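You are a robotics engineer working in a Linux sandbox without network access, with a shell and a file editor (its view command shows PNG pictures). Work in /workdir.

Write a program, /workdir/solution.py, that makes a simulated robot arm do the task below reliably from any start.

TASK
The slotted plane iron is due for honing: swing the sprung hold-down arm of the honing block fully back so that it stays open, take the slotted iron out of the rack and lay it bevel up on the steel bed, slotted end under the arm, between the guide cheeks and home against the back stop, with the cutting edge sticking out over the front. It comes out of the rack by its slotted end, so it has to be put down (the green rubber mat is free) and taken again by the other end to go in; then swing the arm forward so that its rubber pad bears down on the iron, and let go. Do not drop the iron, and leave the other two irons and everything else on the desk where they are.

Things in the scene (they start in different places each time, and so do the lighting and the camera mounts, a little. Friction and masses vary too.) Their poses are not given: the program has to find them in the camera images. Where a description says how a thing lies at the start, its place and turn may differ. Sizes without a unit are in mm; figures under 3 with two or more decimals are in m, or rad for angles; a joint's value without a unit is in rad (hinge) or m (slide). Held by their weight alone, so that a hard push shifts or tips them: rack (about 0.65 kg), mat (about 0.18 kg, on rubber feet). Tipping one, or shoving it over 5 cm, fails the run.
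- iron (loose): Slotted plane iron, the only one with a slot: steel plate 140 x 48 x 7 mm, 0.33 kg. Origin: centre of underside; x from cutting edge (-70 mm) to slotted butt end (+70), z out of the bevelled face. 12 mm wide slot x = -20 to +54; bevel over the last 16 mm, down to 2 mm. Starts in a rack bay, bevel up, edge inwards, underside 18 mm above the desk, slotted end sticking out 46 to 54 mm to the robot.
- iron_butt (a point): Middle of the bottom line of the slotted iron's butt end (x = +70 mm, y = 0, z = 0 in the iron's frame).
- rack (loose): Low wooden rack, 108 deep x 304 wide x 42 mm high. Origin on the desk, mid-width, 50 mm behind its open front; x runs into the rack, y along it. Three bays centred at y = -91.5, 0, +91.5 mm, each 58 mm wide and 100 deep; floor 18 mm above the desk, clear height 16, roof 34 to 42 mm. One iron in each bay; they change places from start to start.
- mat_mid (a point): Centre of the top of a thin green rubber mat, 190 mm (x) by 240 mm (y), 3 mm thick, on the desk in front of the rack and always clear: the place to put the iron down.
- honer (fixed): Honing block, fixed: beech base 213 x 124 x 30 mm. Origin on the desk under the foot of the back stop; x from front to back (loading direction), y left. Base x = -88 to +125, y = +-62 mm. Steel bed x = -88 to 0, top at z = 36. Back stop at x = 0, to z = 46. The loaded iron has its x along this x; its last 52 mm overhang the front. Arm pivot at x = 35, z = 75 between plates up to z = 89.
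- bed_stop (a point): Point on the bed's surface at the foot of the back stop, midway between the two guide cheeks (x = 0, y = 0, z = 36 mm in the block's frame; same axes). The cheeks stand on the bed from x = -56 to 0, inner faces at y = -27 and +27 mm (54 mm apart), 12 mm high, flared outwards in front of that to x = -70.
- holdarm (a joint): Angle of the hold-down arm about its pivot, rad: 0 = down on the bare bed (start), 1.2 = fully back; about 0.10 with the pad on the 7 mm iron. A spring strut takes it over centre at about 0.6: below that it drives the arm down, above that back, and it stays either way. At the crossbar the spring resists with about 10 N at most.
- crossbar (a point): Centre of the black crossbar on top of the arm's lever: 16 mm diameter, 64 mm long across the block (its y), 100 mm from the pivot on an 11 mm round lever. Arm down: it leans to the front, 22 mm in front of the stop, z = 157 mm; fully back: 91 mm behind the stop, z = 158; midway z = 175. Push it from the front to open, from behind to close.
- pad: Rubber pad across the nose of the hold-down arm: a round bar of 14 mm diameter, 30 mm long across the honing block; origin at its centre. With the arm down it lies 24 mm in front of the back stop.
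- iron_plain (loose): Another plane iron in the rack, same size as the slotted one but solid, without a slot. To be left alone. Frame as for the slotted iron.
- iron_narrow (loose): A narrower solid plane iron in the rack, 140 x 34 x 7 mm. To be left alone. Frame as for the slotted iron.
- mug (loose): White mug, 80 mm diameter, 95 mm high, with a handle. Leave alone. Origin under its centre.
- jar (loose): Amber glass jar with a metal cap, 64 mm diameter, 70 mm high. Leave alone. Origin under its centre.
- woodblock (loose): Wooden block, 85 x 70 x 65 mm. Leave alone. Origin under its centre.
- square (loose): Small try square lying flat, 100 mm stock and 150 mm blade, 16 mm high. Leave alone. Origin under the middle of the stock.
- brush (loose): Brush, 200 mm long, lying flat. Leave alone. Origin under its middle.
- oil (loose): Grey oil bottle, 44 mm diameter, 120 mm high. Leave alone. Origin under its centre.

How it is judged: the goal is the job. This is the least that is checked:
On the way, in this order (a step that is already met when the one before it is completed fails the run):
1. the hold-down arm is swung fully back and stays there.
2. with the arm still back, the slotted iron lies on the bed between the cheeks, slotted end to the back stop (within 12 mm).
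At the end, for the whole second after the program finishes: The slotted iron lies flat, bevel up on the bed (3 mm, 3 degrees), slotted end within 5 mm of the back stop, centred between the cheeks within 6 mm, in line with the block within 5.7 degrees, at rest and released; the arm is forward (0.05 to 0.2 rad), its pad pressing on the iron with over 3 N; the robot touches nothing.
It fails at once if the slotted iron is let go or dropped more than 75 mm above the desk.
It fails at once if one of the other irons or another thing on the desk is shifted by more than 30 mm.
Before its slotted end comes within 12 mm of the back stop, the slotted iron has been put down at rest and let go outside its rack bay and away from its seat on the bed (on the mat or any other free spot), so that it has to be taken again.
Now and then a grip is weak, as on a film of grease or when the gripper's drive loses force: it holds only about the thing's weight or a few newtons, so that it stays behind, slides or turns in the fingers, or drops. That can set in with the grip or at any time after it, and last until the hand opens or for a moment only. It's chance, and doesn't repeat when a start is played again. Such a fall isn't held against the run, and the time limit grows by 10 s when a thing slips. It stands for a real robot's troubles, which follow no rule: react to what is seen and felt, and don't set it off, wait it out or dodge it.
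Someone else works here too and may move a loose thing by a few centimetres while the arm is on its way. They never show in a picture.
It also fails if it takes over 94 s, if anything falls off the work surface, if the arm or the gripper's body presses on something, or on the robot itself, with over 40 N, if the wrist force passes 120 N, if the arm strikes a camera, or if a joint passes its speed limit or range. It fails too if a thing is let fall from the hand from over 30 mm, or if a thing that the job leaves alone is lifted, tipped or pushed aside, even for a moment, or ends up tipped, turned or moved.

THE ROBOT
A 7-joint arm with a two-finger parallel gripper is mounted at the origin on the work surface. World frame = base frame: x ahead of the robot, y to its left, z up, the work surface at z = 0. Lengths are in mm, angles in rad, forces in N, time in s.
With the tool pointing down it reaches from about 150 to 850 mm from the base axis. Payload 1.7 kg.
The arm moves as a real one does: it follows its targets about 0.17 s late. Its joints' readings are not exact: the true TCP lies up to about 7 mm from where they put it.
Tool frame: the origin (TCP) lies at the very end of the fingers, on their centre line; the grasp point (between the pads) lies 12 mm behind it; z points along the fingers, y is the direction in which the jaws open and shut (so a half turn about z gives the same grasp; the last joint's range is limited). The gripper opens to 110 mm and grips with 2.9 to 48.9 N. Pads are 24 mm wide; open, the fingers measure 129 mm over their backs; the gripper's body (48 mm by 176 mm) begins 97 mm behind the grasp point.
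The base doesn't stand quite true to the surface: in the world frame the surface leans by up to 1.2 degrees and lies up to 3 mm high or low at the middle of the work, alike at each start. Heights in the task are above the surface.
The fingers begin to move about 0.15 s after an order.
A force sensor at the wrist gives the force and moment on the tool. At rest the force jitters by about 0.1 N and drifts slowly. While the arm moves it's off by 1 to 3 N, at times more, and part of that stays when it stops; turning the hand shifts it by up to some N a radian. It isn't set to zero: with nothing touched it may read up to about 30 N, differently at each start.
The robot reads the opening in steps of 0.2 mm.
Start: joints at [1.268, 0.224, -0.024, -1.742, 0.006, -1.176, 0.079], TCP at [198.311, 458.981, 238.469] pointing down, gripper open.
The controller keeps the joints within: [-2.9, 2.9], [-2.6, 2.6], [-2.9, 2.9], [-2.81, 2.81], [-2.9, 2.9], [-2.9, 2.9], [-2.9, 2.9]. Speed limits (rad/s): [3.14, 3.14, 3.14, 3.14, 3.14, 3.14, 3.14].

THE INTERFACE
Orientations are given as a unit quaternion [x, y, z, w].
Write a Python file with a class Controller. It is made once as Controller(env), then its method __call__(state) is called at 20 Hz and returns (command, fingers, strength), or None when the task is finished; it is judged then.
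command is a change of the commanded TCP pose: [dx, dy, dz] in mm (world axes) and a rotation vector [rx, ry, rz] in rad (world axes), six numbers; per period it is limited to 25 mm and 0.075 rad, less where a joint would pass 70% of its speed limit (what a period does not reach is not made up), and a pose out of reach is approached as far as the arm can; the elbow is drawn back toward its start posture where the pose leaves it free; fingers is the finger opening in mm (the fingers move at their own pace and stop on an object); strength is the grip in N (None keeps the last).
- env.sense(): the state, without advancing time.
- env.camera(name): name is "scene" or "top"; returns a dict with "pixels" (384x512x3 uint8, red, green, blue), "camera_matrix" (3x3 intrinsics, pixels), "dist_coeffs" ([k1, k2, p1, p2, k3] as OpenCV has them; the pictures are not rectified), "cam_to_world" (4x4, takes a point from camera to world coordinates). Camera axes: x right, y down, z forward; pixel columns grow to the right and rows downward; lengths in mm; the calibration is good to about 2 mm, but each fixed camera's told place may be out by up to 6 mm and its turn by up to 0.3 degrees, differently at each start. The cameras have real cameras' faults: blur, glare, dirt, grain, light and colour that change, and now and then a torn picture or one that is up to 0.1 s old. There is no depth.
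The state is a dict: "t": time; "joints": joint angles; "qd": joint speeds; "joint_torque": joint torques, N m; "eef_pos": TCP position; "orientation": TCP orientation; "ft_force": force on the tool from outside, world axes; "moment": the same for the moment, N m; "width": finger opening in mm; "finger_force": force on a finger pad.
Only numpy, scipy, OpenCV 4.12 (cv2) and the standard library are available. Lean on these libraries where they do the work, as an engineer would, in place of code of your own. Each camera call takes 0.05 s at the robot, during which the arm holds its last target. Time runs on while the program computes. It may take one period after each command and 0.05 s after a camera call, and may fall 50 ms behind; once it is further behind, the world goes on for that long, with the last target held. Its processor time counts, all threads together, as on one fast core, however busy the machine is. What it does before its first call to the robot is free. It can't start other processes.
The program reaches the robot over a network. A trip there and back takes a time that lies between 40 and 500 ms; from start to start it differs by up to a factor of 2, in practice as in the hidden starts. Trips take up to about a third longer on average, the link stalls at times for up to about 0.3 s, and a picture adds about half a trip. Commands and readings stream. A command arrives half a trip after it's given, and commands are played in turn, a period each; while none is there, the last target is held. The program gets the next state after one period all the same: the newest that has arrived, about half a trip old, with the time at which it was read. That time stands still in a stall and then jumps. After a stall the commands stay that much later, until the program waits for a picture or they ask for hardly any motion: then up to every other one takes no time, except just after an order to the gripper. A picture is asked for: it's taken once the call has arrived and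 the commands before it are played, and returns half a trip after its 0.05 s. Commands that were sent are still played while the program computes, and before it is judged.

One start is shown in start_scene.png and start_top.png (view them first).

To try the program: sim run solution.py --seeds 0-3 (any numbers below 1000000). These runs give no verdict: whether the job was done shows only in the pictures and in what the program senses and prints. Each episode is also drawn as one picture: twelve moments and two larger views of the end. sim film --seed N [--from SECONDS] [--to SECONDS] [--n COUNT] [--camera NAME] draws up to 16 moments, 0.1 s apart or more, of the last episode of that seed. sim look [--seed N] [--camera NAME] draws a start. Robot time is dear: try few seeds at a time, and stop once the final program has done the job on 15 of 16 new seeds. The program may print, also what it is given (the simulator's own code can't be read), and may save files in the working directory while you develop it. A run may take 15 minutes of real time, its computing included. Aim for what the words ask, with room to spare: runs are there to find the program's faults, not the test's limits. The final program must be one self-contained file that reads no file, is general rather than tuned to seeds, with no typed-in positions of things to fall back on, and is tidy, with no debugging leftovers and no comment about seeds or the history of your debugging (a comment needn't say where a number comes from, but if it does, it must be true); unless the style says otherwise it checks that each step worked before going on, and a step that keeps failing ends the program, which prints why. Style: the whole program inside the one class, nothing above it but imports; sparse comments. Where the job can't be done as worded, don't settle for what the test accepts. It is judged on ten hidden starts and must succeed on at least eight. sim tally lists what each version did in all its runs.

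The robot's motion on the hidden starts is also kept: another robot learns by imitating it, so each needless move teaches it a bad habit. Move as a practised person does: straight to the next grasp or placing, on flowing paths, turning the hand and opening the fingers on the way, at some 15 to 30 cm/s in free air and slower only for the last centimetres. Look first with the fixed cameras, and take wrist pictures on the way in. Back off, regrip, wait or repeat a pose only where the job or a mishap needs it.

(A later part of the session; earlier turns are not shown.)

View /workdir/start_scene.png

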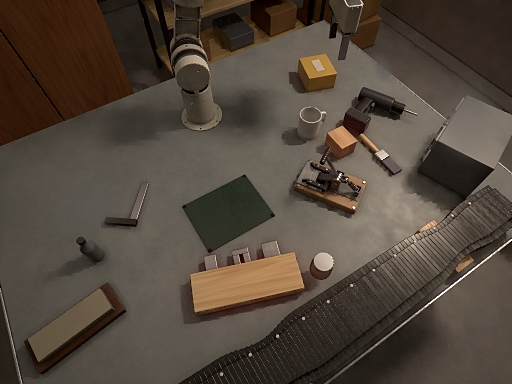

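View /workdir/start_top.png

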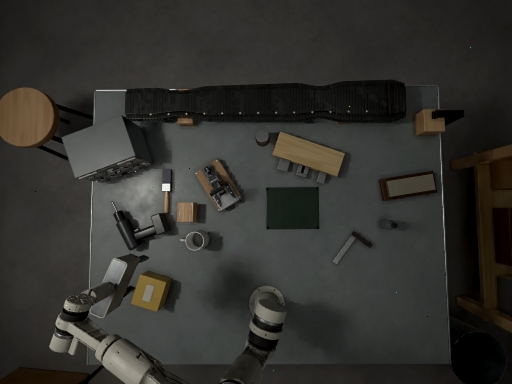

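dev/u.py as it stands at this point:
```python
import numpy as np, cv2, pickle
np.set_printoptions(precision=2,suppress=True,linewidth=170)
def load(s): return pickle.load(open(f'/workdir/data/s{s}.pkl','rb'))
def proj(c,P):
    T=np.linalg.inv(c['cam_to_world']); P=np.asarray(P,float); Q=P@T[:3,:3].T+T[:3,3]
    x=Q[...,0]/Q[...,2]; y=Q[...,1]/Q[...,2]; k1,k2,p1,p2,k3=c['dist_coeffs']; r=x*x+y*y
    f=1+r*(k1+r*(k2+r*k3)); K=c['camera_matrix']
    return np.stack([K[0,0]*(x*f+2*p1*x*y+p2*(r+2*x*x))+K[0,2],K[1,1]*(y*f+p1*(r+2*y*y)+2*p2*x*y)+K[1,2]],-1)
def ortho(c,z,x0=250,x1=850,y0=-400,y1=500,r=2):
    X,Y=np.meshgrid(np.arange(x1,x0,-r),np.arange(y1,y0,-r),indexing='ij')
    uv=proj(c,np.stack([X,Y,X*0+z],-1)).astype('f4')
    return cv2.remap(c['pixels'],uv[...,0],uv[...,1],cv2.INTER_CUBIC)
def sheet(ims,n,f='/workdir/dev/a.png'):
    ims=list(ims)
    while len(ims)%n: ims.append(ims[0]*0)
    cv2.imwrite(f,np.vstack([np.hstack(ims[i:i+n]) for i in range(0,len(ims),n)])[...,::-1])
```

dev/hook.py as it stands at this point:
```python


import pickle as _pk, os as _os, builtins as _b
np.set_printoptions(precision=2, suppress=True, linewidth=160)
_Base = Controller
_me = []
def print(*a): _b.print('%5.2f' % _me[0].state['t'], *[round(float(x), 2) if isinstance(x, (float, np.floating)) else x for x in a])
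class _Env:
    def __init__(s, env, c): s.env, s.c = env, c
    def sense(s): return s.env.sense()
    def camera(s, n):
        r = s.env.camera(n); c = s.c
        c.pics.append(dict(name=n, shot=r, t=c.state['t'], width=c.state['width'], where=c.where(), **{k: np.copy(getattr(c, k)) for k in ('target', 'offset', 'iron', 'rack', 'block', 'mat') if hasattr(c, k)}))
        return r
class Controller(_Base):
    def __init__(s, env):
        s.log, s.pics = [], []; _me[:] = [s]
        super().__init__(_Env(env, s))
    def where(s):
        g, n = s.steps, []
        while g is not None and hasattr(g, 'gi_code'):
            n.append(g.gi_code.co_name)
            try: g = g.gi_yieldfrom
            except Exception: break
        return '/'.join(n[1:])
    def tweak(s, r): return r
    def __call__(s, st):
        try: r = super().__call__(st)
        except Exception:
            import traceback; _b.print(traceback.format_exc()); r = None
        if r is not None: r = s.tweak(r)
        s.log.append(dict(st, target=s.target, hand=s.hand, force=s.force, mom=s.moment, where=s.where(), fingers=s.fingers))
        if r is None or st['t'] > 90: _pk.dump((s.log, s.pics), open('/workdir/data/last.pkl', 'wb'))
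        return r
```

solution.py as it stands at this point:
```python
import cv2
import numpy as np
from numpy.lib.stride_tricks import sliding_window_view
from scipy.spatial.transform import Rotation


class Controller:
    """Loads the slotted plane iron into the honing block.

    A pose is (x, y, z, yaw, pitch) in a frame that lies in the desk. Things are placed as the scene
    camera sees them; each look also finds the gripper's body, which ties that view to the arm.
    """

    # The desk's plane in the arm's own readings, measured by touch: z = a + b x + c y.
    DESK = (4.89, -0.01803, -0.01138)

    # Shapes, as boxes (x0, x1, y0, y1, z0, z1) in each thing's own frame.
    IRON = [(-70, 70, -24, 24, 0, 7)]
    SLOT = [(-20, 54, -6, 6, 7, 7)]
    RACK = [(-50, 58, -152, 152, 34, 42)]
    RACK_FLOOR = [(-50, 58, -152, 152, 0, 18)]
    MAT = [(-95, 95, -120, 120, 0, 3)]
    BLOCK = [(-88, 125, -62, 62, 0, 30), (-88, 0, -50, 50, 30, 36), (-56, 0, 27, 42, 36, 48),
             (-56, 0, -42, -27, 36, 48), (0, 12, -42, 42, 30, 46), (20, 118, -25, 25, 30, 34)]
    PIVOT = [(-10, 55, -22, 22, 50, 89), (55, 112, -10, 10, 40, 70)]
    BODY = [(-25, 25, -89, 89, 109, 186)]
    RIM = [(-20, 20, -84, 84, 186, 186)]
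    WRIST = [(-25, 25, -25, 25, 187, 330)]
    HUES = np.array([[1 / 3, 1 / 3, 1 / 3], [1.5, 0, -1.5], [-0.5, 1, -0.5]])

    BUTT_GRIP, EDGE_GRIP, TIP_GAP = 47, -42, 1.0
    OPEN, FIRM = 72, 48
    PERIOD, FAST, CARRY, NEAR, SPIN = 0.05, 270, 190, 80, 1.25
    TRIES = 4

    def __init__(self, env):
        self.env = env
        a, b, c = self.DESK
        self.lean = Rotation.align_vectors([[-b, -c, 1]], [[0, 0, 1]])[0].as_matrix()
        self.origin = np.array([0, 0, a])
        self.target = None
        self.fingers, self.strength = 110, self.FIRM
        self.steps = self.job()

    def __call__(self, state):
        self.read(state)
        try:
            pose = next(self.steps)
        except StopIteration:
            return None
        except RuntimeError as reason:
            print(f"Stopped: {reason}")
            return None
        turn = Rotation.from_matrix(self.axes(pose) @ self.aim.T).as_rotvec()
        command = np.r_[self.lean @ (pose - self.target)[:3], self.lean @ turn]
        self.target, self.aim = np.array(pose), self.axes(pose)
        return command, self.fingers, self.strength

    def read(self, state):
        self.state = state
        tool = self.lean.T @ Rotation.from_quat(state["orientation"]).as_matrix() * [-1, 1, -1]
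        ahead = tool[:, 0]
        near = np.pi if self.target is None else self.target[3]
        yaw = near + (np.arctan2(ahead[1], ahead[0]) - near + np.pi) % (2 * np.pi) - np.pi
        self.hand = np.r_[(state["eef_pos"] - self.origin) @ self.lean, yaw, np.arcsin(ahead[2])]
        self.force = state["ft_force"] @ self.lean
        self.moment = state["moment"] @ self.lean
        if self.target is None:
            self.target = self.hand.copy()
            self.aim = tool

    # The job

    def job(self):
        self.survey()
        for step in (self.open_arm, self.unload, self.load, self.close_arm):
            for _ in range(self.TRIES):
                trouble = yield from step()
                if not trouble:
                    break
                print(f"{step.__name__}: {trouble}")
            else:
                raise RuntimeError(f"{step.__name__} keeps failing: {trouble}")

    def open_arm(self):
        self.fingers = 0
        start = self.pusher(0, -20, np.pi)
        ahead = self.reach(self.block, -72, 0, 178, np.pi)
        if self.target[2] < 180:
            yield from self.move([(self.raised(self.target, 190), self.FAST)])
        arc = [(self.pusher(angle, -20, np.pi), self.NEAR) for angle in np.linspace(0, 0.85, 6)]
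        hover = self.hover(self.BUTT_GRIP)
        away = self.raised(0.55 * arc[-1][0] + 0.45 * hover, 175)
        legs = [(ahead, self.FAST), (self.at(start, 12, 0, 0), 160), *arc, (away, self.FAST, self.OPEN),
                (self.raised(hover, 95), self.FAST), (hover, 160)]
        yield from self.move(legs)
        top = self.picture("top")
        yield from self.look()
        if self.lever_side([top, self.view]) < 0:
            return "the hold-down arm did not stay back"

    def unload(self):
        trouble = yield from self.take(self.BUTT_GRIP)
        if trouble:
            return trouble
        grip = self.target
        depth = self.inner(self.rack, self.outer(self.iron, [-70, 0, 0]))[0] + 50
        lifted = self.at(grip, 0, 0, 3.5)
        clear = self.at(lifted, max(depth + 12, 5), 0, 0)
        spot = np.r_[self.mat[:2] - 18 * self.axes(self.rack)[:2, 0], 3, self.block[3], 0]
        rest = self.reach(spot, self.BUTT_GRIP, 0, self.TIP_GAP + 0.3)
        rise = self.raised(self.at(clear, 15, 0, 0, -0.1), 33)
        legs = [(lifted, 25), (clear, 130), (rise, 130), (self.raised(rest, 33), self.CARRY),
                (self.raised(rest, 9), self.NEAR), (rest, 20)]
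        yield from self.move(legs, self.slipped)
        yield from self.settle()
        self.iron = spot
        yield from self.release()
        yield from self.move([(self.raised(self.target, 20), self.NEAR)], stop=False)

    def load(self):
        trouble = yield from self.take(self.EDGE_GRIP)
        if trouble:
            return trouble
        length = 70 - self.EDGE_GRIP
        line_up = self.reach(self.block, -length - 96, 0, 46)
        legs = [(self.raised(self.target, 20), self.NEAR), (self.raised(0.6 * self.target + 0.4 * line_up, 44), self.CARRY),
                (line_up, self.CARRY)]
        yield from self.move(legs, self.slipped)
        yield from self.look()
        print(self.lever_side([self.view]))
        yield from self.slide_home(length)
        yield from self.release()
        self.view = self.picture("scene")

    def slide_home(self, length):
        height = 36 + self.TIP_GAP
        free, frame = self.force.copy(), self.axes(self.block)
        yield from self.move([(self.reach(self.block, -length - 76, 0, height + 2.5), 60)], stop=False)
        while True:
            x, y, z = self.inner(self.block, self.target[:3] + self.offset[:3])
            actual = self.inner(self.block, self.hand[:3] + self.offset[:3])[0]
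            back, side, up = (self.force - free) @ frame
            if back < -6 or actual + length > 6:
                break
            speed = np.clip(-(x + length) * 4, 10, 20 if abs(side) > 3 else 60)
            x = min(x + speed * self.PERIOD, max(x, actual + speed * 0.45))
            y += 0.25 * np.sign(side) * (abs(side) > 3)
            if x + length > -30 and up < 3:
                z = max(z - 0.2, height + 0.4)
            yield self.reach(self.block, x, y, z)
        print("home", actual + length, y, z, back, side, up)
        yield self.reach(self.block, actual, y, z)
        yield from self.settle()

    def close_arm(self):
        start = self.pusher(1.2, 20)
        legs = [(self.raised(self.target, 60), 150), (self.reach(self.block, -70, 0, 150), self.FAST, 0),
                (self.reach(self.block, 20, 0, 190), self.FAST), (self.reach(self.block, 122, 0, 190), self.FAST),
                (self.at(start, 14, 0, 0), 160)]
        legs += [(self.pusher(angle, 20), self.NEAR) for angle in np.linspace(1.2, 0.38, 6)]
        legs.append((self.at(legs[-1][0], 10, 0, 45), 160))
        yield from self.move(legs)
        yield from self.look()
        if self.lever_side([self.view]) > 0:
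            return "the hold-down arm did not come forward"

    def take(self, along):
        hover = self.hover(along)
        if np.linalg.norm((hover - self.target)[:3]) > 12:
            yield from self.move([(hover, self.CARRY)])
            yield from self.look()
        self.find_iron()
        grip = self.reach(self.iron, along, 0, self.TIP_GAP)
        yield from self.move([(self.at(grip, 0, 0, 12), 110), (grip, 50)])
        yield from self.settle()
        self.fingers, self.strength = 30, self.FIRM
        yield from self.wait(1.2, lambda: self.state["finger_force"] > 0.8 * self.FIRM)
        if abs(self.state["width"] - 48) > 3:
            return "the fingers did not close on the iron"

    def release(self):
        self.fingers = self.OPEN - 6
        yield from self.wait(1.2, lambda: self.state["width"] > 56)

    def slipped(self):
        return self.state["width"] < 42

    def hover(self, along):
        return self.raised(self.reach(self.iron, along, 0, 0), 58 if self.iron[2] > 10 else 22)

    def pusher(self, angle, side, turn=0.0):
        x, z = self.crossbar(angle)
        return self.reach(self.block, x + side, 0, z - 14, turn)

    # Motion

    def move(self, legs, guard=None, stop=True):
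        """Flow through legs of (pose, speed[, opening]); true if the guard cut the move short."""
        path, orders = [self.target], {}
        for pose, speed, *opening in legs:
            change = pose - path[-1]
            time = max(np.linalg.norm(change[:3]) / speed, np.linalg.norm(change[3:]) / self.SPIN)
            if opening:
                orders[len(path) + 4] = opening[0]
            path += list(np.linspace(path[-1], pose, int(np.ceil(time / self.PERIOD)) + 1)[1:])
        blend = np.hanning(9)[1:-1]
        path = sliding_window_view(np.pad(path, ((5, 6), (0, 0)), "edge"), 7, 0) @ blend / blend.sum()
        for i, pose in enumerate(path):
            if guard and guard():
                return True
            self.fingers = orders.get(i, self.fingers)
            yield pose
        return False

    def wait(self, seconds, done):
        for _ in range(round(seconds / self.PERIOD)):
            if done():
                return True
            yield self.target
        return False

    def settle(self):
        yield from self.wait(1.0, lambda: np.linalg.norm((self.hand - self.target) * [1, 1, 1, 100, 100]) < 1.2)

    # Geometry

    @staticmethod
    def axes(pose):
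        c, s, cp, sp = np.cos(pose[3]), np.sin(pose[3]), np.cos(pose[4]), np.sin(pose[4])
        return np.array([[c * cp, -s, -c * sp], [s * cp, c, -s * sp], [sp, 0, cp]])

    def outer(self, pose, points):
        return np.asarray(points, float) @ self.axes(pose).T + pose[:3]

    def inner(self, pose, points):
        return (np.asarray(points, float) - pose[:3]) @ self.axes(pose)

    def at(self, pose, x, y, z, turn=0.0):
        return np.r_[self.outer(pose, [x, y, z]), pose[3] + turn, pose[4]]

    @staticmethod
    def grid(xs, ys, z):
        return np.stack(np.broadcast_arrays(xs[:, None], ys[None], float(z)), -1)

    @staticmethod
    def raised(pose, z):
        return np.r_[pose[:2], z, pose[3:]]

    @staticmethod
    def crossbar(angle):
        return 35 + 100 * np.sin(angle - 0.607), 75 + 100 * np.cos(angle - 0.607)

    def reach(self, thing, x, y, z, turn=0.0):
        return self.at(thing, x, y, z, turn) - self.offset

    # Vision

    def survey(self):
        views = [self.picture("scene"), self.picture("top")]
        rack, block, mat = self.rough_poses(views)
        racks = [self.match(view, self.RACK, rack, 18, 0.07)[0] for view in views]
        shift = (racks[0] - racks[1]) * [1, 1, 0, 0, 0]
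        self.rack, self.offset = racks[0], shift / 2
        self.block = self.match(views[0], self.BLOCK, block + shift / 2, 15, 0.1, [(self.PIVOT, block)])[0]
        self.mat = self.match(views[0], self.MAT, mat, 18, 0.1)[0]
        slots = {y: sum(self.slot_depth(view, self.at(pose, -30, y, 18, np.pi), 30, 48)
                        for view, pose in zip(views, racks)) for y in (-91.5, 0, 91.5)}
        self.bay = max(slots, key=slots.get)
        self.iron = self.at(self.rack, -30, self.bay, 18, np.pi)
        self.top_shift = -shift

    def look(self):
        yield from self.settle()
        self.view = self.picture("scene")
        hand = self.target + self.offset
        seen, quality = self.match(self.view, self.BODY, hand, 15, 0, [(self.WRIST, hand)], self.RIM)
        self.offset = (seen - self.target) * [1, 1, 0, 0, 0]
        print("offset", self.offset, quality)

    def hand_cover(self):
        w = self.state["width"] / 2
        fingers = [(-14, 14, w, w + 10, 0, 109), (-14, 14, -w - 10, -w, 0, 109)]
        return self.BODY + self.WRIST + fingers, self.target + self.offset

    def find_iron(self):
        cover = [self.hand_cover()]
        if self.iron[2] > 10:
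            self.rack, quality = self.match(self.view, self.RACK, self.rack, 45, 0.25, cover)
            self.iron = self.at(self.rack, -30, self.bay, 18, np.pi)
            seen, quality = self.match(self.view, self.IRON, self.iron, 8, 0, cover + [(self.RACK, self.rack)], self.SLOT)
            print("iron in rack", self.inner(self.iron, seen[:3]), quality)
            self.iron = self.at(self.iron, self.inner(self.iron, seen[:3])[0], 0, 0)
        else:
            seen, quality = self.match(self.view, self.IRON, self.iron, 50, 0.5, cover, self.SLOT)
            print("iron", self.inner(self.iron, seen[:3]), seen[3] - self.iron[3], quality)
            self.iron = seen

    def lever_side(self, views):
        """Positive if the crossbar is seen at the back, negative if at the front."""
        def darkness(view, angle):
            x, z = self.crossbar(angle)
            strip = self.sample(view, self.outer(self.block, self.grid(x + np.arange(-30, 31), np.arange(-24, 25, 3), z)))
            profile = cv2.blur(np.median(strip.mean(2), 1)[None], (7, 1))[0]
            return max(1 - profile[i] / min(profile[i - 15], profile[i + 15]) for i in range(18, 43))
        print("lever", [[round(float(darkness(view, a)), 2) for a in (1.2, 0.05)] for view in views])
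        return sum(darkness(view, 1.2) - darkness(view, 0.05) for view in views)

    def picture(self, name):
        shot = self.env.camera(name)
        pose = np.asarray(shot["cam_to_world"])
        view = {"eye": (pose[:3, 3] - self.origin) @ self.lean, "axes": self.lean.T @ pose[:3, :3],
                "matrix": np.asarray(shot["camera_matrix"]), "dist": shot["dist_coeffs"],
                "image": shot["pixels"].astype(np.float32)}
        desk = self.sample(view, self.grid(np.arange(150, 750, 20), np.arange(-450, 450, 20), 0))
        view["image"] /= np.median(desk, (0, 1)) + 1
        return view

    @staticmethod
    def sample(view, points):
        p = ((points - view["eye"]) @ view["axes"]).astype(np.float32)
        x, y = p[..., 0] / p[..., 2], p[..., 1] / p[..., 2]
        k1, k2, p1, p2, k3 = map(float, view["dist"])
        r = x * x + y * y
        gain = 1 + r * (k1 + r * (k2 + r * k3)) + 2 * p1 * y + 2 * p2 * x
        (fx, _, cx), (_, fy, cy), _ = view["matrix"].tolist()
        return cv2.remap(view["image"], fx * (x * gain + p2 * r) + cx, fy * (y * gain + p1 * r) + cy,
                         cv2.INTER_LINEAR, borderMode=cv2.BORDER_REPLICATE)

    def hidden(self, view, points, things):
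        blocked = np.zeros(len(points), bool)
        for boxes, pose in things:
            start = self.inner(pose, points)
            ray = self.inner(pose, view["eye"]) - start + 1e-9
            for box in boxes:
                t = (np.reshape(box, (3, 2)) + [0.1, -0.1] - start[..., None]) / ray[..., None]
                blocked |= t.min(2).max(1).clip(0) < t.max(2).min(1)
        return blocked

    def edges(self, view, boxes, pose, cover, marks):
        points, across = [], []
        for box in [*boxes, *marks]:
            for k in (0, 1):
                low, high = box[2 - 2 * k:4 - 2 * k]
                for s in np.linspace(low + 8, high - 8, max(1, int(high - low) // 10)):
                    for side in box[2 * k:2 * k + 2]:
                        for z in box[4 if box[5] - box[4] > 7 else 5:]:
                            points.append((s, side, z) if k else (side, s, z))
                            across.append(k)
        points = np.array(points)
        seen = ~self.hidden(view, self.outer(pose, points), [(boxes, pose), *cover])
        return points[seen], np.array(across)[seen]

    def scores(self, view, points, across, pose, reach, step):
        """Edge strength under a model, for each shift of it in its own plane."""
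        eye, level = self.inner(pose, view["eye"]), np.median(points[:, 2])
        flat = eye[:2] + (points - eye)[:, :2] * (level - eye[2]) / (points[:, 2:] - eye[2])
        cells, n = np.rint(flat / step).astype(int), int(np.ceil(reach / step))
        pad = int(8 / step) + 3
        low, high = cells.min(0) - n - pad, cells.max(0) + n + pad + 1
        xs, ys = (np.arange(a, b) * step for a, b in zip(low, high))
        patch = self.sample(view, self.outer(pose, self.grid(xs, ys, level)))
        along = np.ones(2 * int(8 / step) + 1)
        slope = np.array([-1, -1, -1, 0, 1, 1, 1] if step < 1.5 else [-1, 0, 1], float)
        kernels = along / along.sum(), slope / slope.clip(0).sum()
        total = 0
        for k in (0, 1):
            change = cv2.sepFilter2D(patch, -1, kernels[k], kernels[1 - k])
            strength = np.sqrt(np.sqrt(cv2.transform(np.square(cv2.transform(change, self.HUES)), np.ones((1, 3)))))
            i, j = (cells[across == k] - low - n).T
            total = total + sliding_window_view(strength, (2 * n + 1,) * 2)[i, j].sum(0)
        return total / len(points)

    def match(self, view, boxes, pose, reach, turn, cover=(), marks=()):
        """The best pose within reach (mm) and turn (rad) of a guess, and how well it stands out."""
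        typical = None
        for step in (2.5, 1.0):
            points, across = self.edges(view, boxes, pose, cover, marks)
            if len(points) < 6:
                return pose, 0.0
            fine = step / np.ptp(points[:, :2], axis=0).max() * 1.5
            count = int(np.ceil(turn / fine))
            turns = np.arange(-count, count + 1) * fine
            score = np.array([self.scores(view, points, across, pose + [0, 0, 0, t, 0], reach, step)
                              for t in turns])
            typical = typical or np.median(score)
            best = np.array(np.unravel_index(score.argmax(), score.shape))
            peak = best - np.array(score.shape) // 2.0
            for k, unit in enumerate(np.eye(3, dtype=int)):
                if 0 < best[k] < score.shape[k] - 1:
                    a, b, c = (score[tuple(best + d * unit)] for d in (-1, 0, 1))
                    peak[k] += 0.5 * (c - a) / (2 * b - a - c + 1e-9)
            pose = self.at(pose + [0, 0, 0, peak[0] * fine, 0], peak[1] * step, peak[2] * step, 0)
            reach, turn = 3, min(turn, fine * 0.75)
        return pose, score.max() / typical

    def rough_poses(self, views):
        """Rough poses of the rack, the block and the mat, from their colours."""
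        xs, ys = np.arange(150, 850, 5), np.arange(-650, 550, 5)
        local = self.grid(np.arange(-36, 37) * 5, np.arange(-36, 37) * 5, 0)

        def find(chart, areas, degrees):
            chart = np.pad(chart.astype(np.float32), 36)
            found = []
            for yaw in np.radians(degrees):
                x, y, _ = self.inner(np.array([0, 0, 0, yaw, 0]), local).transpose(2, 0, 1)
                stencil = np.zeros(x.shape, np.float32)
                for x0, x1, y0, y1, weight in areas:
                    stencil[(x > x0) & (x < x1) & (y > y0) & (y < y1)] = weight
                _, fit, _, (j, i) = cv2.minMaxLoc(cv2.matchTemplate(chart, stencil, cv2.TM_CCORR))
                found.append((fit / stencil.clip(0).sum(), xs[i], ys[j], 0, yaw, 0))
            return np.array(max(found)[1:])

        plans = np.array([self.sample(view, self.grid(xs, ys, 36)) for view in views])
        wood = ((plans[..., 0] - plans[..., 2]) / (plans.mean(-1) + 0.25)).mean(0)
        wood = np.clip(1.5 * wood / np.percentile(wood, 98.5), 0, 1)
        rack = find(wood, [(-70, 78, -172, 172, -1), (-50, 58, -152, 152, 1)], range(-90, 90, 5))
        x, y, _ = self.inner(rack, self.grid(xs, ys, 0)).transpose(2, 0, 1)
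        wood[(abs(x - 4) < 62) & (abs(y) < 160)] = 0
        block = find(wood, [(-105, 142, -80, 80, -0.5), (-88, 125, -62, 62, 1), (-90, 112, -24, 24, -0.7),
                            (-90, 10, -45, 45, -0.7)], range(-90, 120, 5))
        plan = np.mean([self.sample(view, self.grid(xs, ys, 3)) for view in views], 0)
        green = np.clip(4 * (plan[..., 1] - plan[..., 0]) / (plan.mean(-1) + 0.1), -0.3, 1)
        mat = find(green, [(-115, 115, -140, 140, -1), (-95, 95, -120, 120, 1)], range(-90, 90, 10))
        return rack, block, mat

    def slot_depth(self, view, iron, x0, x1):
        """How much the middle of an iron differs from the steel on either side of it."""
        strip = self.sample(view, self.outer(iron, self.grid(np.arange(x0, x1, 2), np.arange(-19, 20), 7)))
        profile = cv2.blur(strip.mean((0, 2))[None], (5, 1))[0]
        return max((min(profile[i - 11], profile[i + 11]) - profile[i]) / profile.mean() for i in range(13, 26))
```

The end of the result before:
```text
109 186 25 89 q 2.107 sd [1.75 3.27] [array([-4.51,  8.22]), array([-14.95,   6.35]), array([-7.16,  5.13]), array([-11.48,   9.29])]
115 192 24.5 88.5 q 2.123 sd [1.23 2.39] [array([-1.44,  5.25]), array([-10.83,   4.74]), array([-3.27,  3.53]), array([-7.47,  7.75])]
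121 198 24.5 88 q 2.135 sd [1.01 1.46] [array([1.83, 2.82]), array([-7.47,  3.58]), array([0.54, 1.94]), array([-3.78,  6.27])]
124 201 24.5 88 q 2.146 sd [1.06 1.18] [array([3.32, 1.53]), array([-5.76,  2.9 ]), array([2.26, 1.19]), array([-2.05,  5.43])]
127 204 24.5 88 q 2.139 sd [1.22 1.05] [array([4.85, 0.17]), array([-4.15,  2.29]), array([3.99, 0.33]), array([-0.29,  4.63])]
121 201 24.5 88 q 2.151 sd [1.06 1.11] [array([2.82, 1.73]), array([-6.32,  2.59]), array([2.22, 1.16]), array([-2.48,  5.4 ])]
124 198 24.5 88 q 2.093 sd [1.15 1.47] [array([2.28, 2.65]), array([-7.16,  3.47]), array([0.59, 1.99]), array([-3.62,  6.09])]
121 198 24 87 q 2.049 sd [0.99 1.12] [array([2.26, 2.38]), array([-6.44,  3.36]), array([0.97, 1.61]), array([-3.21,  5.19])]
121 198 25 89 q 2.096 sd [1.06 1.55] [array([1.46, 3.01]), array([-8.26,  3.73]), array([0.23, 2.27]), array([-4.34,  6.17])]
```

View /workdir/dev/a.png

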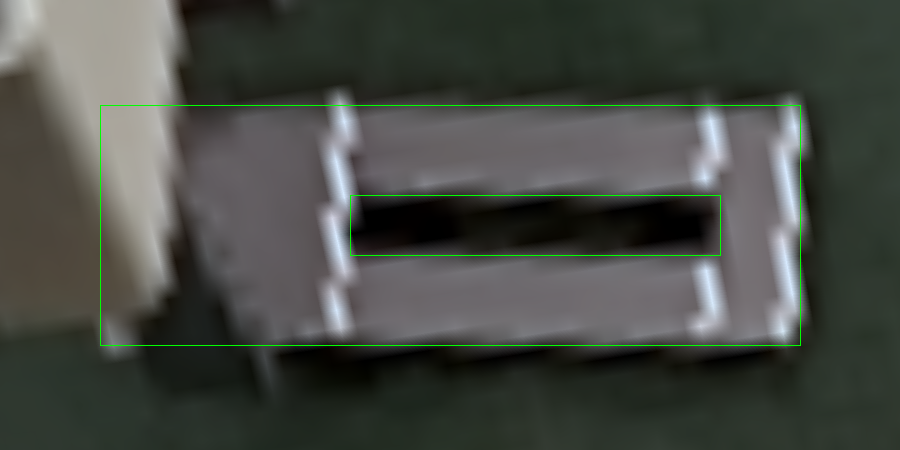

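```bash
cd /workdir/dev; python3 - <<'E'
s=open('t4.py').read()
s=s[:s.index('for z0,z1')]+'''
B=[(-24.5,24.5,-88,88,122,202)];Wr=[(-25,25,-25,25,203,330)];Rm=[(-19.5,19.5,-83,83,202,202)]
for (s,p),(v,h) in zip(Ps,W):
    r=c0.match(v,B,h,15,.05,[(Wr,h)],Rm); print(s,h,(r[0]-h)*[1,1,1,57.3,0],r[1])
L,P=pickle.load(open('../data/r3.pkl','rb'))
for p in P[3:]:
    env.d=p['shot']; v=c.picture('scene'); h=p['target']; r=c.match(v,B,h,15,.05,[(Wr,h)],Rm); print(h,(r[0]-h)*[1,1,1,57.3,0],r[1])
'''
open('t5.py','w').write(s)
E
python3 t5.py
```

```text
1 [572.16  75.92 145.16   0.97   0.  ] [ 1.44  1.93  0.   -0.45  0.  ] 1.8939514
1 [626.13 154.54 161.9    0.97   0.  ] [ 0.67  1.78  0.   -0.1   0.  ] 2.2082183
1 [633.12 -73.04  44.63  -0.53   0.  ] [2.62 2.61 0.   0.96 0.  ] 2.3200266
1 [633.07 -73.01  17.47  -0.53   0.  ] [2.58 2.84 0.   1.52 0.  ] 2.18766
1 [ 430.21 -120.09    2.2    -0.5     0.  ] [ 4.9   1.48  0.   -0.1   0.  ] 2.3882525
1 [ 430.65 -120.09   30.36   -1.6     0.  ] [ 3.52  2.64  0.   -1.61  0.  ] 2.020165
1 [509.57 -14.95  59.39  -2.17   0.  ] [3.4  1.47 0.   0.16 0.  ] 2.4020014
1 [399.96 100.05  99.9   -2.89   0.  ] [ 3.84 -0.97  0.    0.51  0.  ] 2.3850155
0 [570.14  10.03  -5.55   0.     0.  ] [-4.87  3.78  0.   -0.45  0.  ] 1.8461971
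0 [ 470.09 -309.99   -0.2    -0.4     0.  ] [-5.79  0.12  0.   -0.34  0.  ] 1.9356328
0 [ 280.08 -149.98    1.52   -1.5     0.  ] [-5.76  2.13  0.   -0.03  0.  ] 2.002304
0 [400.09  50.03  -3.06  -2.5    0.  ] [-6.47  3.85  0.    0.94  0.  ] 1.6820806
3 [570.13  10.03  -5.55   0.     0.  ] [2.06 2.   0.   0.07 0.  ] 1.9120172
3 [ 470.1  -310.     -0.21   -0.4     0.  ] [2.96 0.9  0.   0.08 0.  ] 2.0471964
3 [ 280.08 -149.98    1.47   -1.5     0.  ] [ 4.44  0.09  0.   -0.03  0.  ] 2.124564
3 [400.1   50.03  -3.25  -2.5    0.  ] [1.41 0.34 0.   0.25 0.  ] 1.9744109
9 [570.13  10.02  -5.56   0.     0.  ] [-2.37  6.86  0.    0.17  0.  ] 2.1697335
9 [ 470.1 -310.    -0.2   -0.4    0. ] [-1.71  4.95  0.   -0.86  0.  ] 1.868493
9 [ 280.1  -149.98    1.46   -1.5     0.  ] [-0.8   4.    0.    0.11  0.  ] 2.0774636
9 [400.09  50.02  -3.08  -2.5    0.  ] [-2.96  4.76  0.    0.22  0.  ] 2.057174
[ 561.06 -139.6    58.      3.08    0.  ] [ 1.65  2.68  0.   -0.03  0.  ] 2.0148447
[ 384.03 -155.26   22.      0.79    0.  ] [2.82 0.73 0.   0.47 0.  ] 2.1375227
[442.91  59.73  46.     0.79   0.  ] [0.81 0.59 0.   2.05 0.  ] 1.7556397
[471.65  82.96  39.5    0.79   0.  ] [ 1.62  1.42  0.   -0.58  0.  ] 2.129062
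[619.96 231.31 203.43   0.79   0.  ] [-1.35  2.26  0.   -0.13  0.  ] 1.7137612
```

```bash
cd /workdir; python3 - <<'E'
s=open('solution.py').read()
def between(a,b,new):
    global s
    i=s.index(a); j=s.index(b,i); s=s[:i]+new+s[j:]
s=s.replace("    SLOT = [(-20, 54, -6, 6, 7, 7)]","    SLOT = [(-20, 54, -6, 6, 7, 7), (-20, 54, -24, 24, 7, 7)]")
between("    BODY = ","    HUES",'''    BODY = [(-24.5, 24.5, -88, 88, 122, 202)]
    RIM = [(-19.5, 19.5, -83, 83, 202, 202)]
    WRIST = [(-25, 25, -25, 25, 203, 330)]
''')
between("    BUTT_GRIP","    def __init__",'''    BUTT_GRIP, EDGE_GRIP = 47, -42  # where along the iron the pads go
    TIP_GAP = 1.3  # fingertips above the iron's underside
    OPEN, FIRM, LIGHT = 72, 48, 14
    PERIOD, FAST, CARRY, NEAR, SPIN = 0.05, 270, 190, 70, 1.25
    TRIES = 4

''')
s=s.replace("        self.fingers, self.strength = 110, self.FIRM\n","        self.fingers, self.strength = 110, self.FIRM\n        self.moments = deque(maxlen=6)\n        self.lost = False\n")
s=s.replace("import cv2\n","from collections import deque\n\nimport cv2\n",1)
between("    def read","    # Motion",'''    def read(self, state):
        self.state = state
        self.tool = self.lean.T @ Rotation.from_quat(state["orientation"]).as_matrix() * [-1, 1, -1]
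        x, y, z = self.tool[:, 0]
        near = np.pi if self.target is None else self.target[3]
        yaw = near + (np.arctan2(y, x) - near + np.pi) % (2 * np.pi) - np.pi
        self.hand = np.r_[(state["eef_pos"] - self.origin) @ self.lean, yaw, np.arcsin(z)]
        self.force = state["ft_force"] @ self.lean
        self.moments.append(state["moment"] @ self.lean)
        if self.target is None:
            self.target, self.aim = self.hand, self.tool

    # The job: each step returns what went wrong, or nothing

    def job(self):
        self.survey()
        for step in (self.open_arm, self.unload, self.load, self.close_arm):
            for _ in range(self.TRIES):
                trouble = yield from step()
                if not trouble:
                    break
                print(f"{step.__name__}: {trouble}")
            else:
                raise RuntimeError(f"{step.__name__} keeps failing: {trouble}")

    def open_arm(self):
        self.fingers = 0
        arc = self.arc(0, 0.85, np.pi)
        hover = self.hover(self.BUTT_GRIP)
        legs = [(self.reach(self.block, -75, 0, 178, np.pi), self.FAST), *arc,
                (self.raised(0.55 * arc[-1][0] + 0.45 * hover, 175), self.FAST, self.OPEN),
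                (self.raised(hover, 90), self.FAST), (hover, 160)]
        if self.target[2] < 180:
            legs.insert(0, (self.raised(self.target, 190), self.FAST))
        felt = yield from self.push(legs)
        yield from self.look()
        if self.crossbar_back() < (-0.4 if felt else 0.3):
            return "the hold-down arm did not stay back"

    def unload(self):
        if self.lost:
            yield from self.approach(self.BUTT_GRIP)
        trouble = yield from self.take(self.BUTT_GRIP)
        if trouble:
            return trouble
        spot = np.r_[self.mat[:2] - 18 * self.axes(self.rack)[:2, 0], 3, self.block[3], 0]
        rest = self.reach(spot, self.BUTT_GRIP, 0, self.TIP_GAP + 0.6)
        legs = [*self.way_out(rest), (self.raised(rest, 29), self.CARRY), (self.raised(rest, 10), self.NEAR)]
        if (yield from self.move([*legs, (rest, 25)], self.carry_watch())):
            yield from self.recover()
            return "the iron slipped on its way to the mat"
        yield from self.settle(3)
        self.iron = spot
        yield from self.release()

    def way_out(self, rest):
        """Legs that draw the iron out of its bay and back past the ends of the other two."""
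        x, y, _ = self.inner(self.rack, (self.target + self.offset)[:3])
        legs = [(self.raised(self.target, 29, level=True), self.NEAR)]
        if self.racked():
            legs = [(self.reach(self.rack, x, self.bay, 21.5 + self.TIP_GAP, np.pi), 25),
                    (self.reach(self.rack, -177, self.bay, 21.5 + self.TIP_GAP, np.pi), 130)]
        if x > -200:
            y += np.clip(self.inner(self.rack, rest[:3])[1] - y, -20, 20)
            clear = self.reach(self.rack, -215, y, 29)
            legs.append((np.r_[clear[:3], self.target[3] - 0.12, 0], 130))
        return legs

    def load(self):
        yield from self.approach(self.EDGE_GRIP)
        trouble = yield from self.take(self.EDGE_GRIP)
        if trouble:
            return trouble
        if self.shortfall() > 20:
            watch = self.carry_watch()
            slipped = yield from self.move(self.way_in(), watch)
            if not slipped:
                yield from self.look()
            if slipped or watch():
                yield from self.recover()
                return "the iron slipped on its way to the block"
            if self.crossbar_back() < -0.4:
                yield from self.recover()
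                raise RuntimeError("the hold-down arm has come down again")
        trouble = yield from self.slide_home()
        if trouble:
            yield from self.recover()
            return trouble
        yield from self.release()
        self.view = self.picture("scene")
        self.iron = self.at(self.block, -70, 0, 36)
        self.iron = self.match(self.view, self.IRON, self.iron, 20, 0, self.cover(), self.SLOT)[0]
        print("short", self.shortfall(), self.inner(self.block, self.iron[:3]))
        if self.shortfall() > 4:
            self.lost = True
            return "the iron is not against the back stop"

    def way_in(self):
        """Legs that bring the iron in line with the bed, over the mug if that stands in the way."""
        goal = self.reach(self.block, self.EDGE_GRIP - 166, 0, 46)
        gaps = []
        for pose in np.linspace(self.target, goal, 20):
            x, y, _ = self.inner(pose + self.offset, self.mug)
            gaps.append(np.hypot(max(abs(x - 42) - 70, 0), max(abs(y) - 35, 0)))
        if min(gaps) < min(90, gaps[-1] - 5):
            return [(self.raised(self.target, 115, level=True), self.CARRY),
                    (self.raised(goal, 115), self.CARRY), (goal, 130)]
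        if self.support(self.outer(self.iron, [[66, -20, 0], [66, 20, 0]])).max() > 10:
            return [(self.at(self.target, 0, 0, 8), self.NEAR),
                    (self.raised(self.target, 54, level=True), self.NEAR), (self.raised(goal, 54), 110),
                    (goal, self.NEAR)]
        return [(self.raised(self.target, 20, level=True), self.NEAR),
                (self.raised(0.6 * self.target + 0.4 * goal, 44, level=True), self.CARRY), (goal, self.CARRY)]

    def slide_home(self):
        """Feed the iron in, giving way to the cheeks, until the back stop is felt."""
        length, seat = 70 - self.EDGE_GRIP, 36.5 + self.TIP_GAP
        free, frame = self.force, self.axes(self.block)
        start, speed = self.target, 0.0
        x, y, z = self.inner(self.block, (start + self.offset)[:3])
        aside, turn = 0.0, start[3] - self.block[3]
        for _ in range(round(8 / self.PERIOD)):
            butt = self.inner(self.block, (self.hand + self.offset)[:3])[0] + length
            back, side, up = (self.force - free) @ frame
            if self.state["width"] < 42:
                return "the iron fell out of the fingers"
            if back < (-5 if butt > -7 else -18) or butt > 5:
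                break
            rubbing = abs(side) > 3.5
            speed = min(speed + 15, np.clip(-4 * (x + length), 10, 25 if rubbing else 65))
            x = min(x + speed * self.PERIOD, max(x, butt - length + speed * 0.5))
            aside += 0.2 * np.sign(side) * rubbing
            y, turn = y + 0.3 * (aside - y), 0.7 * turn
            z += 0.25 * (seat + (2 if x + length < -25 else 0) - z) if up < 4 else 0.2
            yield self.reach(self.block, x, y, z, turn)
        print("home", butt, y, z, back, side, up)
        if butt < -7:
            yield from self.move([(self.reach(self.block, -length - 96, y, 42), self.NEAR)])
            return "the iron jammed between the cheeks"
        yield self.reach(self.block, butt - length, y, z)

    def close_arm(self):
        arc = self.arc(1.2, 0.38, 0)
        legs = [(self.reach(self.block, 20, 0, 188), self.FAST), (self.reach(self.block, 122, 0, 188), self.FAST),
                *arc, (self.at(arc[-1][0], 15, 0, 42), 160)]
        if self.target[2] < 100:
            legs[:0] = [(self.raised(self.target, 62), 150), (self.reach(self.block, -70, 0, 150), self.FAST, 0)]
        felt = yield from self.push(legs)
        yield from self.settle(4)
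        self.view = self.picture("scene")
        if self.crossbar_back() > (0.4 if felt else -0.3):
            return "the hold-down arm did not come forward"

    # Handling

    def arc(self, start, end, turn):
        """Legs that take the shut fingers along the crossbar's arc, behind it."""
        side = 20 * np.sign(start - end)
        poses = [self.reach(self.block, x + side, 0, z - below, turn) for (x, z), below in
                 zip(map(self.crossbar, np.linspace(start, end, 6)), np.linspace(20, 11, 6))]
        return [(poses[0] + np.r_[self.axes(self.block)[:, 0] * 0.7 * side, 0, 0], 160),
                *((pose, self.NEAR) for pose in poses)]

    def push(self, legs):
        """Run the legs; true if the lever's spring was felt on the way."""
        force, moment, loads = self.force, self.moments[-1], []

        def blocked():
            loads.append(np.linalg.norm(self.moments[-1] - moment))
            return np.linalg.norm(self.force - force) > 50

        if (yield from self.move(legs, blocked)):
            yield from self.move([(self.raised(self.hand, self.hand[2] + 40), self.NEAR)])
            raise RuntimeError("the hand met something in its way")
        return max(loads) > 0.7

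    def hover(self, along):
        pose = self.reach(self.iron, along, 0, 0)
        return self.raised(pose, 56 if self.racked() else pose[2] + (40 if self.lost else 16), level=True)

    def approach(self, along):
        hover = self.hover(along)
        yield from self.move([(self.raised(self.target, max(hover[2] - 2, self.target[2])), 90),
                              (hover, self.CARRY, self.OPEN)])
        yield from self.look()

    def take(self, along):
        """Find the iron from the hovering hand and grip it across its width."""
        expected = self.iron
        found = self.find_iron()
        if found and np.linalg.norm((self.iron - expected)[[0, 1, 3]] * [1, 1, 100]) > 25:
            yield from self.approach(along)
            found = self.find_iron()
        self.lost = True
        if not found:
            return "the iron is not in sight"
        grip = self.reach(self.iron, along, 0, self.TIP_GAP)
        tips = self.outer(grip + self.offset, [[x, y, 0] for x in (-12, 12) for y in (-44, 44)])
        grip[2] += np.clip((self.support(tips) + self.TIP_GAP - tips[:, 2]).max(), 0, 3)
        above = self.at(grip, 0, 0, 13)
        if self.racked():
            above = self.raised(above, max(above[2], 28 + np.linalg.norm((grip - self.target)[:2])))
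        free = self.force
        if (yield from self.move([(above, 110), (self.at(grip, 0, 0, 6), self.NEAR), (grip, 40)],
                                 lambda: self.force[2] - free[2] > 8)):
            yield self.raised(self.target, self.hand[2] + 3)
            return "a finger came down on something"
        self.fingers, self.strength = 30, self.FIRM
        yield from self.wait(1.2, lambda: self.state["width"] < 66)
        self.unloaded = np.mean(list(self.moments)[-3:], 0)
        yield from self.wait(1.0, lambda: self.state["width"] < 42 or
                             self.state["width"] < 51 and self.state["finger_force"] > 2)
        if abs(self.state["width"] - 48) > 3:
            yield from self.release()
            return "the fingers did not close on the iron"
        self.along, self.lost = along, False

    def carry_watch(self):
        """A test for a slip: the fingers shut, or the iron's weight no longer tips the wrist."""
        lifted, strain = self.hand[2] + 2.5, deque(maxlen=7)

        def slipped():
            if self.hand[2] > max(lifted, 19):
                strain.append((self.moments[-1] - self.unloaded) @ self.tool[:, 1] / (-0.0032 * self.along))
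            sagging = len(strain) == strain.maxlen and abs(np.median(strain) - 1) > 0.7
            return self.state["width"] < 42 or sagging and self.hand[2] < 60

        return slipped

    def recover(self):
        """After a slip: note where the iron should be, and lay it down there if it is still held."""
        self.lost, pose = True, self.hand
        if self.state["width"] > 42:
            yield from self.settle(4)
            pose = self.target
        self.iron = self.resting(self.at(pose + self.offset, -self.along, 0, 0))
        if self.state["width"] > 42:
            self.strength, free = self.LIGHT, self.force
            rest = self.reach(self.iron, self.along, 0, self.TIP_GAP + 1.5)
            if (yield from self.move([(self.raised(rest, min(rest[2] + 8, pose[2])), 50), (rest, 20)],
                                     lambda: self.force[2] - free[2] > 8)):
                yield self.raised(self.target, self.hand[2])
            yield from self.settle(3)
        if self.state["width"] < 42:
            yield from self.move([(self.raised(self.target, self.target[2] + 15), self.NEAR)])
        yield from self.release()

    def release(self):
        self.fingers, self.strength = self.OPEN, self.FIRM
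        if not (yield from self.wait(2, lambda: self.state["width"] > 53)):
            raise RuntimeError("the fingers do not open")

''')
s=s.replace("def move(self, legs, guard=None, stop=True):","def move(self, legs, guard=None):")
between("    def settle","    # Geometry",'''    def settle(self, within):
        error = lambda: np.linalg.norm((self.hand - self.target) * [1, 1, 1, 100, 100])
        return (yield from self.wait(1.5, lambda: error() < within))

''')
between("    def raised","    @staticmethod\n    def crossbar",'''    def raised(pose, z, level=False):
        return np.r_[pose[:2], z, pose[3], 0 if level else pose[4]]

''')
s=s.replace('''turn) - self.offset
''','''turn) - self.offset

    def support(self, points):
        """Height of the desk, mat, rack floor or block under each point."""
        height = np.zeros(points.shape[:-1])
        for boxes, pose in ((self.MAT, self.mat), (self.RACK_FLOOR, self.rack), (self.BLOCK, self.block)):
            x, y, _ = np.moveaxis(self.inner(pose, points), -1, 0)
            for x0, x1, y0, y1, _, top in boxes:
                height = np.maximum(height, top * ((x > x0) & (x < x1) & (y > y0) & (y < y1)))
        return height

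    def resting(self, iron):
        """The iron's pose with the height and pitch at which it would lie there."""
        iron = self.raised(iron, 0, level=True)
        xs = np.arange(-66, 67, 4) * np.cos(0.2)
        height = self.support(self.outer(iron, self.grid(xs, np.array([-15, 0, 15]), 0))).max(1)
        rear, front = xs < 0, xs > 0
        slope = (height[front] - height[rear, None]) / (xs[front] - xs[rear, None])
        middle = height[rear, None] - slope * xs[rear, None]
        iron[2], iron[4] = middle.max(), np.arctan(slope.flat[middle.argmax()])
        depth = self.inner(self.rack, iron[:3])[0] + 120
        if height[0] == 18 and iron[4] < -9 / depth:  # the rack's roof holds the edge down
            iron[2], iron[4] = 18 - 9 * (70 - depth) / depth, -9 / depth
        return iron

    def racked(self):
        return self.support(self.outer(self.iron, [[-68, 0, 0]]))[0] == 18

    def shortfall(self):
        """How far the iron's butt is from the back stop; infinite unless it is between the cheeks."""
        x, y, _ = self.inner(self.block, self.outer(self.iron, [70, 0, 0]))
        return -x if abs(y) < 8 and abs(self.iron[2] - 36) < 1 else np.inf
''')
between("        self.bay = max","    def picture",'''        self.bay, runner_up = sorted(slots, key=slots.get)[:0:-1]
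        if slots[self.bay] < slots[runner_up] + 0.2:
            raise RuntimeError("no slotted iron can be made out in the rack")
        self.iron = self.at(self.rack, -30, self.bay, 18, np.pi)
        self.mug = self.find_mug(views, shift)

    def look(self):
        """Take a picture with the hand at rest and measure where the hand appears in it."""
        if not (yield from self.settle(1.5)):
            self.target, self.aim = self.hand, self.tool
        hand = self.target + self.offset
        for _ in range(3):
            self.view = self.picture("scene")
            seen, quality = self.match(self.view, self.BODY, hand, 15, 0, [(self.WRIST, hand)], self.RIM)
            print("offset", (seen - self.target)[:2], quality)
            if quality > 1.4:
                self.offset = (seen - self.target) * [1, 1, 0, 0, 0]
                return

    def cover(self):
        w = max(self.state["width"], self.fingers) / 2
        fingers = [(-14, 14, w - 4, w + 10, 0, 122), (-14, 14, -w - 10, 4 - w, 0, 122)]
        return [(self.BODY + self.WRIST + fingers, self.target + self.offset), (self.RACK, self.rack),
                (self.BLOCK[2:4], self.block)]

    def find_iron(self):
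        racked, untouched = self.racked(), not self.lost
        if racked:
            place = self.inner(self.rack, self.iron[:3])[0]
            self.rack = self.match(self.view, self.RACK, self.rack, 50, 0.3, self.cover()[:1])[0]
            self.iron = self.resting(self.at(self.rack, place, self.bay, 0, np.pi))
        if racked and untouched:
            iron, quality = self.match(self.view, self.IRON, self.iron, 10, 0, self.cover(), self.SLOT)
        elif untouched:
            iron, quality = self.match(self.view, self.IRON, self.iron, 50, 0.5, self.cover(), self.SLOT)
        else:
            self.mat = self.match(self.view, self.MAT, self.mat, 40, 0.25, self.cover())[0]
            guesses = [self.resting(self.at(self.iron, x, 0, 0)) for x in (-40, 0, 40)]
            iron, quality = max((self.search(guess, racked) for guess in guesses), key=lambda fit: fit[1])
        print("iron", self.inner(self.iron, iron[:3]), iron[3] - self.iron[3], iron[2], iron[4], quality)
        if quality < 1.25:
            return False
        self.iron = self.resting(iron)
        if self.racked():
            self.iron = self.resting(self.at(self.rack, self.inner(self.rack, iron[:3])[0], self.bay, 0, np.pi))
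        return True

    def search(self, guess, racked):
        iron = self.match(self.view, self.IRON, guess, 40, 0.1 if racked else 0.6, self.cover(), self.SLOT)[0]
        for _ in range(2):
            iron, quality = self.match(self.view, self.IRON, self.resting(iron), 18, 0.08, self.cover(), self.SLOT)
        return iron, quality

    def crossbar_back(self):
        """Near +1 if the dark crossbar is seen at the back, near -1 if at the front."""
        darkness = []
        for x, z in (self.crossbar(1.2), self.crossbar(0.05)):
            strip = self.outer(self.block, self.grid(x + np.arange(-30, 31), np.arange(-24, 25, 3), z))
            profile = cv2.blur(np.median(self.sample(self.view, strip).mean(2), 1)[None], (7, 1))[0] + 0.01
            darkness.append(max(1 - profile[i] / min(profile[i - 15], profile[i + 15]) for i in range(22, 39)))
        print("lever", np.array(darkness))
        return max(darkness[0], 0) - max(darkness[1], 0)

    def find_mug(self, views, shift):
        """The mug's bright rim, where both cameras see it."""
        xs, ys = np.arange(100, 750, 2.5), np.arange(-450, 550, 2.5)
        radius = np.linalg.norm(self.grid(np.arange(-20, 21) * 2.5, np.arange(-20, 21) * 2.5, 0), axis=2)
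        ring, fits = np.float32(abs(radius - 38) < 2), []
        for view, moved in zip(views, (0, shift[:3])):
            plan = np.log(self.sample(view, self.grid(xs, ys, 95) - moved).mean(2) + 0.1)
            ridge = np.clip(cv2.GaussianBlur(plan, (0, 0), 0.8) - cv2.GaussianBlur(plan, (0, 0), 2.5), -0.08, 0.08)
            fits.append(cv2.dilate(cv2.filter2D(ridge, -1, ring), np.ones((3, 3))))
        j, i = cv2.minMaxLoc(np.minimum(*fits))[3]
        return np.array([xs[i], ys[j], 0])

''')
open('solution.py','w').write(s)
E
sed -i 's/mom=s.moment,/mom=s.moments[-1], unl=getattr(s,"unloaded",None),/' dev/hook.py
cd dev; cat > t6.py <<'E'
from u import *
import sys,time; sys.path.insert(0,'/workdir')
import solution; solution.print=lambda *a:None
class Env:
    def camera(s,n): return s.d[n][0]
env=Env(); c=solution.Controller(env); out=[]
for s in range(24):
    env.d=load(s); t=time.process_time(); c.survey(); t=time.process_time()-t; c.view=c.picture('scene'); print(s,'%.2f'%t,c.bay,c.mug,'%.2f'%c.crossbar_back(),c.offset)
    im=env.d['top'][0]['pixels'].copy(); cv2.circle(im,tuple(proj(env.d['top'][0],c.mug+[0,0,95]).astype(int)),2,(255,0,0),-1); out.append(im[130:300,140:340])
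sheet(out,8)
E
python3 t6.py
```

View /workdir/dev/a.png

```text
0 0.28 -91.5 [242.5 307.5   0. ] -0.36 [-6.87  0.13  0.    0.    0.  ]
1 0.15 91.5 [272.5 327.5   0. ] -0.58 [ 2.05 -3.73  0.    0.    0.  ]
2 0.15 0 [290.  292.5   0. ] -0.03 [-5.37  2.69  0.    0.    0.  ]
3 0.15 91.5 [310. 270.   0.] -0.61 [-2.08  2.18  0.    0.    0.  ]
4 0.15 0 [245.  317.5   0. ] -0.64 [-0.95  1.42  0.    0.    0.  ]
5 0.15 91.5 [305. 250.   0.] -0.72 [-0.83 -0.56  0.    0.    0.  ]
6 0.15 -91.5 [370. 345.   0.] -0.54 [ 0.64  2.72  0.   -0.    0.  ]
7 0.15 -91.5 [282.5 280.    0. ] -0.22 [-2.87  2.27  0.   -0.    0.  ]
8 0.15 91.5 [277.5 265.    0. ] -0.63 [1.68 0.99 0.   0.   0.  ]
9 0.15 -91.5 [285.  327.5   0. ] -0.64 [-6.42  1.67  0.    0.    0.  ]
10 0.15 91.5 [322.5 252.5   0. ] -0.58 [0.59 2.92 0.   0.   0.  ]
11 0.15 -91.5 [290. 220.   0.] -0.63 [ 0.02 -1.41  0.   -0.    0.  ]
12 0.15 91.5 [275. 295.   0.] -0.67 [ 0.62 -2.25  0.    0.    0.  ]
13 0.15 0 [290.  297.5   0. ] -0.67 [-4.74  0.18  0.    0.    0.  ]
14 0.15 -91.5 [255. 265.   0.] -0.66 [-1.18  0.68  0.    0.    0.  ]
15 0.15 0 [305. 285.   0.] -0.63 [-1.31 -0.79  0.   -0.    0.  ]
16 0.15 91.5 [287.5 265.    0. ] -0.48 [2.11 5.43 0.   0.   0.  ]
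17 0.16 91.5 [252.5 217.5   0. ] -0.45 [ 3.79 -2.56  0.    0.    0.  ]
18 0.16 -91.5 [367.5 140.    0. ] -0.29 [0.22 0.19 0.   0.   0.  ]
19 0.16 -91.5 [245. 290.   0.] -0.33 [-6.21 -1.35  0.   -0.    0.  ]
20 0.16 0 [282.5 265.    0. ] -0.60 [-0.65  1.07  0.   -0.    0.  ]
21 0.16 91.5 [282.5 252.5   0. ] -0.39 [-4.21 -1.61  0.    0.    0.  ]
22 0.16 0 [237.5 292.5   0. ] -0.51 [-2.93  3.36  0.    0.    0.  ]
23 0.16 -91.5 [280. 245.   0.] -0.38 [-2.12  4.56  0.    0.    0.  ]
```

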